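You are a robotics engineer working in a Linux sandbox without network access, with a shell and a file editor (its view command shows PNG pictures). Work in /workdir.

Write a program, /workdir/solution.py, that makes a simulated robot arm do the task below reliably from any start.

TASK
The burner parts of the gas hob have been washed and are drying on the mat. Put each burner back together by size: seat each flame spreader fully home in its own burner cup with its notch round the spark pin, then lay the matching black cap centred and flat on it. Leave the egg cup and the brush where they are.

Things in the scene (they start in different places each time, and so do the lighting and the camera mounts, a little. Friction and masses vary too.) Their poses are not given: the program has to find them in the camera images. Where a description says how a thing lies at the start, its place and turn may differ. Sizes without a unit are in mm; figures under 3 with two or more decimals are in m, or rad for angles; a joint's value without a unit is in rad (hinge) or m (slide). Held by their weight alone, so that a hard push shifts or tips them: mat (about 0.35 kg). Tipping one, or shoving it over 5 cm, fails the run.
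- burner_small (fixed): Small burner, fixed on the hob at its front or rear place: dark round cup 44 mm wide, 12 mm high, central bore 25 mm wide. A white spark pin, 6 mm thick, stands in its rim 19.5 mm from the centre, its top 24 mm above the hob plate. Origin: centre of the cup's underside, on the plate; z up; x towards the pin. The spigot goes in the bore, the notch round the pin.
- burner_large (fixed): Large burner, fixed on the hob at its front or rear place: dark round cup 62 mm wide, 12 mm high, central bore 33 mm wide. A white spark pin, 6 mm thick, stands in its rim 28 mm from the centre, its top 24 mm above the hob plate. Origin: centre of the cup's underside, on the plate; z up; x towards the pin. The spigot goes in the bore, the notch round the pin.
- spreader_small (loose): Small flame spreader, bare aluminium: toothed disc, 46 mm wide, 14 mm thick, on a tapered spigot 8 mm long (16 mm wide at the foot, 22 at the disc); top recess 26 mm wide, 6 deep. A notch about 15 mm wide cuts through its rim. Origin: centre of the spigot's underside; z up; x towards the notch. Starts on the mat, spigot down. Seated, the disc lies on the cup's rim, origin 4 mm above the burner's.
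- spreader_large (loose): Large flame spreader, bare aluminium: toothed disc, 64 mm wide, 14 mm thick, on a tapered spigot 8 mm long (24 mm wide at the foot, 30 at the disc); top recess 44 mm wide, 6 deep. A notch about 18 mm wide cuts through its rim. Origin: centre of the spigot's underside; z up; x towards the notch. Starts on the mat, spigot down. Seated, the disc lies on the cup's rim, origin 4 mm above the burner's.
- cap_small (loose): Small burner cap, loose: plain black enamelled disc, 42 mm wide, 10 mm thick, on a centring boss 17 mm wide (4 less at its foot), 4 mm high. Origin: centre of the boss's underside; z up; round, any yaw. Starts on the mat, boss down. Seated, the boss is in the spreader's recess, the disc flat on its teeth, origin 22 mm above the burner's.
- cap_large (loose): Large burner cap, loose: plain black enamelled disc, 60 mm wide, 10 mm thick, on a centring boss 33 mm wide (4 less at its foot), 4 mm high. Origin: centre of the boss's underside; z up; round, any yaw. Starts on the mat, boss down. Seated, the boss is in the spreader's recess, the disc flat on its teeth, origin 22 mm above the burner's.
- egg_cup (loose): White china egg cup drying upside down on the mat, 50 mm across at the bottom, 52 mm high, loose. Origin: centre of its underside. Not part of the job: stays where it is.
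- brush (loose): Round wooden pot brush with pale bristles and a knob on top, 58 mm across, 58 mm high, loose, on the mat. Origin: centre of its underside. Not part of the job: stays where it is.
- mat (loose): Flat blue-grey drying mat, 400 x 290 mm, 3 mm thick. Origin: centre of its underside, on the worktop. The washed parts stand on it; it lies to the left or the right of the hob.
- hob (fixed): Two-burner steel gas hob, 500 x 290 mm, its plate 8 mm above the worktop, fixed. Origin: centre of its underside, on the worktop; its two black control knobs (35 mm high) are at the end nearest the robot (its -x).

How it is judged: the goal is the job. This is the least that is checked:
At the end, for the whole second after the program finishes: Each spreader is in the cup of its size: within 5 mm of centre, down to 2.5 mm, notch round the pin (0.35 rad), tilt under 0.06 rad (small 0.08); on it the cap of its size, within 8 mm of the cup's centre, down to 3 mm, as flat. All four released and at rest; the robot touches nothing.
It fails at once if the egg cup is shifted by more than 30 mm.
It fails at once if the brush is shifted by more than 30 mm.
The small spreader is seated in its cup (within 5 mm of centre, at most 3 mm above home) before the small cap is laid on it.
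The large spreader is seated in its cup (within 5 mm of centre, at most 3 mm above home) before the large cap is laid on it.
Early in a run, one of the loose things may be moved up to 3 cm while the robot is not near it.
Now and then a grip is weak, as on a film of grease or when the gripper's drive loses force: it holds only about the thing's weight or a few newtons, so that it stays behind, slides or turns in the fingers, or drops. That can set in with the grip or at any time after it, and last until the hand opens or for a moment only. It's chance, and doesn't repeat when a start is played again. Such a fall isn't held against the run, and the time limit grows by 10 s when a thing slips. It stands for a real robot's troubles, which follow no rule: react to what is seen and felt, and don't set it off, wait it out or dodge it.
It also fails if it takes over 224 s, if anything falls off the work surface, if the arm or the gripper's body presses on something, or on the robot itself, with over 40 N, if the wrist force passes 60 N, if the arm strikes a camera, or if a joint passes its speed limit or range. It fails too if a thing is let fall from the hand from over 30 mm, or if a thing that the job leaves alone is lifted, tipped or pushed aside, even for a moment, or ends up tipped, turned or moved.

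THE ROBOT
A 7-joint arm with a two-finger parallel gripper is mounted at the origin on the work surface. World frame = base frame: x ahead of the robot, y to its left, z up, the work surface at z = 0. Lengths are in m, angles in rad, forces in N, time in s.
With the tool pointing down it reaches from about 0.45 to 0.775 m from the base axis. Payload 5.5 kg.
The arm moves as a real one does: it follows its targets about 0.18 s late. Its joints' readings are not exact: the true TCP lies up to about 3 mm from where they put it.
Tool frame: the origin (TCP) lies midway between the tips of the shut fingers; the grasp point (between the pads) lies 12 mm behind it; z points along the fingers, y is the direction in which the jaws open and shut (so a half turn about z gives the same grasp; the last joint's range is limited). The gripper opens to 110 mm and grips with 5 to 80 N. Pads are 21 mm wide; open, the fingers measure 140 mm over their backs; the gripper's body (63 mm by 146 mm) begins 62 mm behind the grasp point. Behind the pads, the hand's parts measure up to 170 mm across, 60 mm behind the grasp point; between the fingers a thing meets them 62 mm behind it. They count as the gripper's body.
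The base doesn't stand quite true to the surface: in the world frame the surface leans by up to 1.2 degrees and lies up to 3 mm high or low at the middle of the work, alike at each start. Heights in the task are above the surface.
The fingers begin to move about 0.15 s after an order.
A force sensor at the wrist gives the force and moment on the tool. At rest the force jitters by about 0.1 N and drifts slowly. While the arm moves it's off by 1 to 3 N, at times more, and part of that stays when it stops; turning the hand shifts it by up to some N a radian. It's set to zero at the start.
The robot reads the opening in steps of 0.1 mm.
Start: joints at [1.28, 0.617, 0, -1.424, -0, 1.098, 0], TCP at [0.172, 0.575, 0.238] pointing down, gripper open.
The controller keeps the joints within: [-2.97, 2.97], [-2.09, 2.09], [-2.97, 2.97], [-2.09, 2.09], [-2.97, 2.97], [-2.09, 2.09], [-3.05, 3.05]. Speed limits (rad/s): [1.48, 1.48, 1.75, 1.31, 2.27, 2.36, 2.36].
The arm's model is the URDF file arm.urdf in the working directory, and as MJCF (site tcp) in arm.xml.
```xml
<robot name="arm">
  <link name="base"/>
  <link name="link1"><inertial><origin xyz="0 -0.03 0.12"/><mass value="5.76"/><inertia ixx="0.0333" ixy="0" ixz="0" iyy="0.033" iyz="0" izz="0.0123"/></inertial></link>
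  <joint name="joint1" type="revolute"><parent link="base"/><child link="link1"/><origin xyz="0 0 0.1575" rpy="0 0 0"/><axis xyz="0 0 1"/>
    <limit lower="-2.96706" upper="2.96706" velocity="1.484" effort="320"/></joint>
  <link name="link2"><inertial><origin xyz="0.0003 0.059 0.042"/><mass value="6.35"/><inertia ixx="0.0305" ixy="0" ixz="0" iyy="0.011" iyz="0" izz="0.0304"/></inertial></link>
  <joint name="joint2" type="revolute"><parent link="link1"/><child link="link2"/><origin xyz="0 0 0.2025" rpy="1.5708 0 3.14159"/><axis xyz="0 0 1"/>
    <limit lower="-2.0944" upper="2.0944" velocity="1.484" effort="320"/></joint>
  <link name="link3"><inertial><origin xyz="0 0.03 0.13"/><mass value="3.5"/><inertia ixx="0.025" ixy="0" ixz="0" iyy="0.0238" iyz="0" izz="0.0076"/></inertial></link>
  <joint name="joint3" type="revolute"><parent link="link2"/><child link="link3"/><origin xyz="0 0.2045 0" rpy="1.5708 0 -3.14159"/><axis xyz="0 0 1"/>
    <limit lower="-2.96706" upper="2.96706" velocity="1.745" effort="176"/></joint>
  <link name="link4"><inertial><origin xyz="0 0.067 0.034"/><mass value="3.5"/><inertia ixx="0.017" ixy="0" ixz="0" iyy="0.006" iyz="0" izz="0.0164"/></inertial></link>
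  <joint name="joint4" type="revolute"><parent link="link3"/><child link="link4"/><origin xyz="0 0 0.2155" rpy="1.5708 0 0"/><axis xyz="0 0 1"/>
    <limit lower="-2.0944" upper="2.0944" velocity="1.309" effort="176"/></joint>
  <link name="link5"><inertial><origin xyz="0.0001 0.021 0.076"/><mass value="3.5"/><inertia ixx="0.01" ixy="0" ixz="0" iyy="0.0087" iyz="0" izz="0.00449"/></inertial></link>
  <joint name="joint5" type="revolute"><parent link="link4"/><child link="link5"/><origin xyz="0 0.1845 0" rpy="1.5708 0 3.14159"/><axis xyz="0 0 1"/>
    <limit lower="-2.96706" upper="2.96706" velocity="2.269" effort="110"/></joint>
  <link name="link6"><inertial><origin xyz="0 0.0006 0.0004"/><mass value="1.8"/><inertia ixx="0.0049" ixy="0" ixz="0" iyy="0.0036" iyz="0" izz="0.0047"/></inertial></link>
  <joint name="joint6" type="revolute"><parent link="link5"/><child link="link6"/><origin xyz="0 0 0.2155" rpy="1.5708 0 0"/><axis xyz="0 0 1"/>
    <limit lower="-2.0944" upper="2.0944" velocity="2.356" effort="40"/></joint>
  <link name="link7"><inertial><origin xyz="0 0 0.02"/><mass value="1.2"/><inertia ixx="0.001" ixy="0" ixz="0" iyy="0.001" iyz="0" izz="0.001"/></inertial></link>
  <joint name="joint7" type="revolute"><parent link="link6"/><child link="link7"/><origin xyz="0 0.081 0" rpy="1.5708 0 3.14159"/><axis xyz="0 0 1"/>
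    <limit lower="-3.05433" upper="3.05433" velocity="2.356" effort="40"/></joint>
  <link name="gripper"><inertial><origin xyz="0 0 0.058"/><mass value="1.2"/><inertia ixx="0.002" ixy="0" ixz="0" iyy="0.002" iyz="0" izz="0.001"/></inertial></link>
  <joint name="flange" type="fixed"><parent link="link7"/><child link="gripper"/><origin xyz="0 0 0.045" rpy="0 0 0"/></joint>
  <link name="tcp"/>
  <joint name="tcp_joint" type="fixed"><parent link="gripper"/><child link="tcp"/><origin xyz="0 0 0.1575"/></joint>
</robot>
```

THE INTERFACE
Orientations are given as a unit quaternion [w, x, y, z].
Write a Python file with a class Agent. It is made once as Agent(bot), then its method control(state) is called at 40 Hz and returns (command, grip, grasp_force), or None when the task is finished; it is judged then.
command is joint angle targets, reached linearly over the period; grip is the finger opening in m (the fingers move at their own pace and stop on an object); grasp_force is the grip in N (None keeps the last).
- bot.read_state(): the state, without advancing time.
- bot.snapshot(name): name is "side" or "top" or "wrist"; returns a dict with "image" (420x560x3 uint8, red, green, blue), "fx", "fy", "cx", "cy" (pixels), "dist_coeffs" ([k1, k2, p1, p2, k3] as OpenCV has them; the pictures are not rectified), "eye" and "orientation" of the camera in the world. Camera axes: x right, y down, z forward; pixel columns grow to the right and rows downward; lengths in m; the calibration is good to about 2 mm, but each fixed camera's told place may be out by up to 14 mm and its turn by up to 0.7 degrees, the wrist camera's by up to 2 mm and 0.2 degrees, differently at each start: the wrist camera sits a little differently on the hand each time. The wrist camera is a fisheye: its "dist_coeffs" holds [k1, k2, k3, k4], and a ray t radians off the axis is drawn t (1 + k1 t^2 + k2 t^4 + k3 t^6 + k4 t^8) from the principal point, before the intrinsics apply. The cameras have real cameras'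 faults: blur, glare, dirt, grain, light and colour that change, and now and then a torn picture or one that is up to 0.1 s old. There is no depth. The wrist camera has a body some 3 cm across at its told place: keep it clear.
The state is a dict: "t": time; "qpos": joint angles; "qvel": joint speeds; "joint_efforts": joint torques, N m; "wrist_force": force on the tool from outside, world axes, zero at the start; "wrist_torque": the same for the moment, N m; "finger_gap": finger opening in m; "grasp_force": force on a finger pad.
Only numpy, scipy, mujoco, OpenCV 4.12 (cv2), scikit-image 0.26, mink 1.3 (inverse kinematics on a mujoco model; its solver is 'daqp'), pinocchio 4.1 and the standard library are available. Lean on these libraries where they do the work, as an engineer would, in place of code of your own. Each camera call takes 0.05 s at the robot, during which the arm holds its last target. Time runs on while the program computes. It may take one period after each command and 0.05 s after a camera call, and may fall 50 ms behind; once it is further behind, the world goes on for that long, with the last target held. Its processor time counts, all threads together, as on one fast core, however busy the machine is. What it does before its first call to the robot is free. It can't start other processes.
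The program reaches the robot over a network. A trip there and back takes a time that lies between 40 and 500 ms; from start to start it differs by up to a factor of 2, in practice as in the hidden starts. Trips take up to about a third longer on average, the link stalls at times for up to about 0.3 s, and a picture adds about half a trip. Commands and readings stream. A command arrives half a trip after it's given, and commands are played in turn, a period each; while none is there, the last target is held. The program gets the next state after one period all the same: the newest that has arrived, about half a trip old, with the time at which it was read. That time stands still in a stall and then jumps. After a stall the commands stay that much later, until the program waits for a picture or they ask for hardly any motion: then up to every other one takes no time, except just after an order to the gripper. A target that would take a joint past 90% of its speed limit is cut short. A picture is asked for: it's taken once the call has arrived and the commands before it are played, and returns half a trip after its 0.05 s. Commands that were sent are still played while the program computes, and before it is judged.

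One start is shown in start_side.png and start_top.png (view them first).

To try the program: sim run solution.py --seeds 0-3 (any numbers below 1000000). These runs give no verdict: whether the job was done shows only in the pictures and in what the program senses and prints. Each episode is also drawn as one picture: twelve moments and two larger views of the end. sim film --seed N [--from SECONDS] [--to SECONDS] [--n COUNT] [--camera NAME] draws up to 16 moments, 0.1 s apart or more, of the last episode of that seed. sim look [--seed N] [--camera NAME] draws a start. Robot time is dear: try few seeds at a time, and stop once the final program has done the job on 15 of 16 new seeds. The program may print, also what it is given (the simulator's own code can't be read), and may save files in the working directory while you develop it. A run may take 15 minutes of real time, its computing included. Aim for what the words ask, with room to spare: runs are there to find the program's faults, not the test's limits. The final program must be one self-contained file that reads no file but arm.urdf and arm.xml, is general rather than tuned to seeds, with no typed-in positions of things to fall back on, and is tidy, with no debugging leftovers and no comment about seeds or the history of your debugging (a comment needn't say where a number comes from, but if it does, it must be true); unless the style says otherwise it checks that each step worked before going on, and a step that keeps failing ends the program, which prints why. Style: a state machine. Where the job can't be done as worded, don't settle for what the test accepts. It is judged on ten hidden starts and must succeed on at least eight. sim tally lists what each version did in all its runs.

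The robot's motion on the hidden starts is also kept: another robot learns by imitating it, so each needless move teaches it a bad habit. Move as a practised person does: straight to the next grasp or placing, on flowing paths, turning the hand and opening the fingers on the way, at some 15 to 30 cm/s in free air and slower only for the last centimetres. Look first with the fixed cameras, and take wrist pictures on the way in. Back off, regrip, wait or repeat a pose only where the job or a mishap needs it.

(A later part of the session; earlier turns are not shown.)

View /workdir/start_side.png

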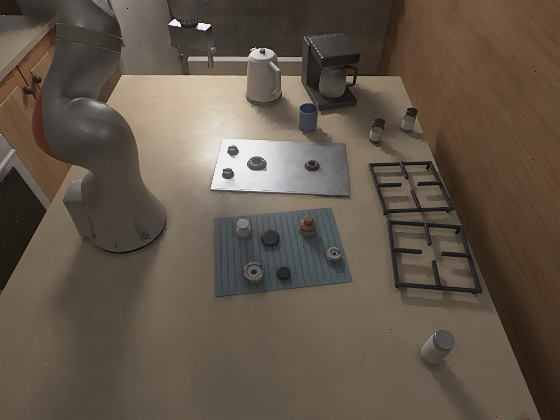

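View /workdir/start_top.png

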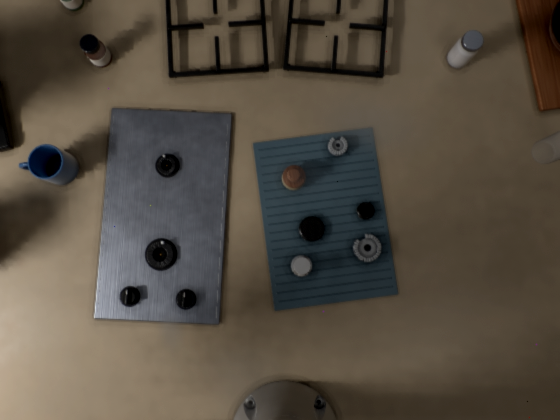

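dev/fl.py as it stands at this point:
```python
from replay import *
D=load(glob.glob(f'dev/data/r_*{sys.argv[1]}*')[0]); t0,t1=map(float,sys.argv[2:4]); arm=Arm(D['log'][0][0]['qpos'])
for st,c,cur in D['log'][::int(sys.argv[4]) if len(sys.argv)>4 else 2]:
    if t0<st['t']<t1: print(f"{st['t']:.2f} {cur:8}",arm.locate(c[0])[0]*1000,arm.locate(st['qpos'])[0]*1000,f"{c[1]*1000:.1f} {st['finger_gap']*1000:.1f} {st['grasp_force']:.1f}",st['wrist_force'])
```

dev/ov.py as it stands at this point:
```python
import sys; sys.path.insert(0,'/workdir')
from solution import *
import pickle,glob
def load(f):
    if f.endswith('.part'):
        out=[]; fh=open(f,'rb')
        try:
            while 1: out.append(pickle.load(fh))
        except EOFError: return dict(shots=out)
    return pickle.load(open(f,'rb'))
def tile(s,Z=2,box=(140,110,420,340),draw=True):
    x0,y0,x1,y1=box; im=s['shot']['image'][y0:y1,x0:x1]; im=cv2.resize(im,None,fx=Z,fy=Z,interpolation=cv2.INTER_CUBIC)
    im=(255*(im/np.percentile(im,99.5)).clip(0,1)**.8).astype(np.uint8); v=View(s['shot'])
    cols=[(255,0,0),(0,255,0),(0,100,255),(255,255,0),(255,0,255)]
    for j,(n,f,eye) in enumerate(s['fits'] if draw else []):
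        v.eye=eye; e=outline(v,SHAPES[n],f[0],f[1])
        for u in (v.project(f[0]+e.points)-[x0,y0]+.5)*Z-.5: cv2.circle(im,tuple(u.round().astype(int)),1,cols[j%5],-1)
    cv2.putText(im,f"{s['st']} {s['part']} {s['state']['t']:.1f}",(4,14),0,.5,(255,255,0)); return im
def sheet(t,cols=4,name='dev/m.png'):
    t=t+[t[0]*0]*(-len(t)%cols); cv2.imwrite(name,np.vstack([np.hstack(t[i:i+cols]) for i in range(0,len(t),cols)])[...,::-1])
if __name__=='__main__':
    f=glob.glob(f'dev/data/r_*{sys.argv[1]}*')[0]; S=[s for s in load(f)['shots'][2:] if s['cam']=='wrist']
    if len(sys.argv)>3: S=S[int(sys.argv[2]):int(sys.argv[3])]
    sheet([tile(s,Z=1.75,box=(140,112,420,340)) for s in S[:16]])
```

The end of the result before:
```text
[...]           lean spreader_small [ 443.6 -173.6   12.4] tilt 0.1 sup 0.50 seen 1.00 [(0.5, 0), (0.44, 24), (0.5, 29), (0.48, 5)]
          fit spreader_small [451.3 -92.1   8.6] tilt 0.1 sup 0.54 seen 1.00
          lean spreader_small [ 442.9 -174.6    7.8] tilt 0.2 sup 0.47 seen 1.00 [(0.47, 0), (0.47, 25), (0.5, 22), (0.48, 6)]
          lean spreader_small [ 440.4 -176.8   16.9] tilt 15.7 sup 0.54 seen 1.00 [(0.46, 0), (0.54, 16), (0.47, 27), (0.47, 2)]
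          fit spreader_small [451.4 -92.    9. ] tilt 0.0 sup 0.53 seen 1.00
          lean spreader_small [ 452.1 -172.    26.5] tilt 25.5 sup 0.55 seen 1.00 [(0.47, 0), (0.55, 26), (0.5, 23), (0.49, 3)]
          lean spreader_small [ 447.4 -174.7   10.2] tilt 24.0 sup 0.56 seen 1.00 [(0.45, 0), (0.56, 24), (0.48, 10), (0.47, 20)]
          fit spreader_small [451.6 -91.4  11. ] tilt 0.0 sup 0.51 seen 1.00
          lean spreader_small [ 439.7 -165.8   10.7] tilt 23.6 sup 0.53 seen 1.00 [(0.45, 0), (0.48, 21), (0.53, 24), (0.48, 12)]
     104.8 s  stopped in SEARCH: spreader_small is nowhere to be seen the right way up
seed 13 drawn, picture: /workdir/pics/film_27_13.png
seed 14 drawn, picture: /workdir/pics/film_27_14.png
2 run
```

```bash
cd /workdir; python dev/fl.py 274572 61.6 64.0 3; echo; python dev/fl.py 274572 80.8 82.7 3; python - <<'E'
import sys; sys.path.insert(0,'dev')
from ov import *
t=[]
for k,r in(('243943',[(35,65)]),('274572',[(55,63),(77,85)])):
    S=[s for s in load(glob.glob(f'dev/data/r_*{k}*')[0])['shots'][2:] if s['cam']=='wrist' and any(a<s['state']['t']<b for a,b in r)]
    for s in S:
        s=dict(s); s['fits']=s['fits'][-1:]; t.append(tile(s,Z=1.75,box=(140,100,420,328)))
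print(len(t)); sheet(t[:16],4)
E
```

View /workdir/dev/m.png

```text
62.10 lower    [ 656.3 -189.3   81.6] [ 656.3 -188.9   81.7] 56.8 58.8 12.0 [ 2.9 -0.1 -1.1]
62.15 lower    [ 655.9 -191.    81. ] [ 656.3 -188.9   81.7] 56.8 58.8 12.0 [ 2.9 -0.1 -1. ]
62.23 lower    [ 654.8 -195.2   79.4] [ 656.3 -188.9   81.7] 56.8 58.8 12.0 [ 2.8 -0.1 -1. ]
62.24 lower    [ 653.1 -202.3   76.8] [ 656.3 -188.9   81.7] 56.8 58.8 12.0 [ 2.8 -0.1 -1. ]
62.31 lower    [ 650.8 -211.5   73.4] [ 656.3 -188.9   81.7] 56.8 58.8 12.0 [ 2.7 -0.1 -1.2]
62.47 lower    [ 648.2 -221.7   69.7] [ 656.3 -188.9   81.7] 56.8 58.8 12.0 [ 2.9 -0.1 -1. ]
62.53 lower    [ 645.8 -231.4   65.9] [ 656.3 -189.    81.7] 56.8 58.8 12.0 [ 2.8  0.  -0.9]
62.61 lower    [ 643.7 -239.3   61.8] [ 656.3 -189.1   81.6] 56.8 58.8 12.0 [ 2.9  0.4 -0.8]
62.68 lower    [ 642.4 -244.5   57.6] [ 656.1 -190.1   81.2] 56.8 58.8 12.0 [ 3.   0.9 -0.6]
62.75 lower    [ 641.8 -246.9   53.3] [ 655.6 -192.3   80.4] 56.8 58.8 12.0 [ 2.8  0.9 -0.6]
62.83 lower    [ 641.6 -247.6   49.4] [ 654.5 -196.6   78.8] 56.8 58.8 12.0 [ 3.4  1.3 -1. ]
62.90 lower    [ 641.6 -247.6   46. ] [ 652.9 -203.1   76.4] 56.8 58.8 12.0 [ 3.3  1.7 -0.2]
62.97 lower    [ 641.6 -247.6   43. ] [ 651.1 -210.4   73.7] 56.8 58.8 12.0 [ 2.6  0.2 -0.3]
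63.04 lower    [ 641.6 -247.6   40.7] [ 648.8 -219.6   70.3] 56.8 58.8 12.0 [ 3.2 -0.6 -0.8]
63.13 lower    [ 641.6 -247.6   39.2] [ 646.1 -230.4   65.7] 56.8 58.8 12.0 [ 2.1 -1.8 -0.9]
63.19 lower    [ 641.6 -247.6   38.5] [ 644.6 -236.2   62.6] 56.8 58.8 12.0 [ 2.2 -1.6 -1.4]
63.25 lower    [ 641.6 -247.6   38.3] [ 643.4 -240.6   59.4] 56.8 58.8 12.0 [ 2.3 -1.7 -1.6]
63.35 lower    [ 641.6 -247.6   38.3] [ 642.2 -245.1   54. ] 56.8 58.8 12.0 [ 2.6 -1.1 -1.4]
63.44 lower    [ 641.6 -247.6   38.3] [ 641.8 -246.7   49.6] 56.8 58.8 12.0 [ 2.8 -0.8 -1.4]
63.52 lower    [ 641.6 -247.6   38.3] [ 641.6 -247.2   46.5] 67.5 58.8 12.0 [ 3.  -0.5 -1.3]
63.60 lower    [ 641.6 -247.6   38.3] [ 641.6 -247.4   43.4] 74.0 58.8 12.0 [ 2.8 -0.6 -1.3]
63.66 lower    [ 641.6 -247.6   38.3] [ 641.5 -247.5   41.7] 74.0 58.8 12.0 [ 2.8 -0.6 -1.1]
63.72 lower    [ 641.6 -247.6   38.3] [ 641.5 -247.5   40.4] 74.0 58.5 11.3 [ 2.8 -0.6 -0. ]
63.81 seek     [ 641.6 -247.6   38.3] [ 641.5 -247.6   39.2] 74.0 57.0 0.0 [ 2.8 -0.3  0.1]
63.88 seek     [ 641.6 -247.6   38.7] [ 641.5 -247.6   38.7] 74.0 56.8 0.0 [ 2.9 -0.3  0.2]
63.98 seek     [ 641.6 -247.6   40.7] [ 641.6 -247.6   38.5] 74.0 56.8 0.4 [ 2.7 -0.2  1. ]

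80.87 grasp    [ 438.5 -238.2   40.9] [ 438.2 -238.8   77.3] 56.0 55.9 0.0 [3.2 0.  1.4]
80.94 grasp    [ 438.5 -238.2   40.9] [ 438.4 -238.7   70.3] 51.0 55.9 0.0 [ 3.5 -0.4  0.3]
81.02 grasp    [ 438.5 -238.2   40.9] [ 438.5 -238.5   62.6] 43.5 55.9 0.0 [ 3.  -1.3 -0.5]
81.03 grasp    [ 438.5 -238.2   40.9] [ 438.5 -238.5   61.8] 36.0 55.9 0.0 [ 3.  -0.9 -0.6]
81.10 grasp    [ 438.5 -238.2   40.9] [ 438.5 -238.4   54.9] 32.0 55.9 0.0 [ 2.4 -0.3 -0.1]
81.26 grasp    [ 438.5 -238.2   40.9] [ 438.5 -238.2   45.5] 32.0 55.9 0.0 [ 2.7 -0.  -0.9]
81.29 grasp    [ 438.5 -238.2   40.9] [ 438.5 -238.2   44.4] 32.0 55.9 0.0 [ 2.5 -0.5 -0.7]
81.37 grasp    [ 438.5 -238.2   40.9] [ 438.5 -238.2   42.6] 32.0 55.9 0.0 [ 2.8 -0.3 -0.1]
81.49 grasp    [ 438.5 -238.2   40.9] [ 438.5 -238.2   41.4] 32.0 55.9 0.0 [ 2.9 -0.2 -0.1]
81.50 grasp    [ 438.5 -238.2   40.9] [ 438.5 -238.2   41.3] 32.0 55.6 0.0 [ 2.9 -0.2 -0.1]
81.57 grasp    [ 438.5 -238.2   40.9] [ 438.5 -238.2   41.1] 32.0 51.3 0.0 [ 2.9 -0.1  0.1]
81.71 carry    [ 438.5 -238.2   41. ] [ 438.5 -238.2   41. ] 32.0 39.7 10.8 [3.8 0.2 3.7]
81.73 carry    [ 438.5 -238.2   42.2] [ 438.6 -238.2   41. ] 32.0 39.6 10.9 [3.6 0.1 3.9]
81.80 carry    [ 438.6 -238.3   46.8] [ 438.6 -238.3   41. ] 32.0 39.6 10.9 [3.3 0.2 3.9]
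81.94 carry    [ 439.2 -238.    55.8] [ 438.6 -238.3   41. ] 32.0 39.6 10.9 [3.4 0.2 3.9]
82.01 carry    [ 441.6 -236.4   67.3] [ 438.6 -238.3   41. ] 32.0 39.6 10.9 [3.3 0.2 3.9]
82.08 carry    [ 446.9 -232.5   77.6] [ 438.6 -238.3   41. ] 32.0 39.6 10.9 [3.4 0.2 4. ]
82.15 carry    [ 454.1 -227.1   83.7] [ 438.6 -238.3   41. ] 32.0 39.6 10.9 [3.4 0.2 3.9]
82.23 carry    [ 461.  -221.8   85.8] [ 438.6 -238.2   41. ] 32.0 39.6 10.7 [3.6 0.3 3.1]
82.31 carry    [ 465.3 -218.5   86.1] [ 438.6 -238.2   41.5] 32.0 39.1 10.2 [ 3.4 -0.2  0.9]
82.38 carry    [ 466.8 -217.4   86.1] [ 438.6 -238.2   43.3] 32.0 36.9 10.3 [ 4.3 -0.7 -0.2]
82.47 carry    [ 467.  -217.2   86.1] [ 438.8 -238.1   49.5] 32.0 32.8 0.0 [ 2.3 -0.8 -1. ]
82.54 seek     [ 466.9 -217.    86.3] [ 440.1 -237.3   57.8] 56.0 32.1 0.0 [ 2.  -0.8 -0.7]
82.61 seek     [ 466.  -215.4   87.3] [ 442.9 -235.5   66.3] 61.0 32.1 0.0 [ 1.6 -0.6  0.2]
82.67 seek     [ 463.4 -210.7   90.4] [ 447.3 -232.5   73.8] 68.5 31.9 0.0 [ 2.3 -1.1  1.4]
14
```

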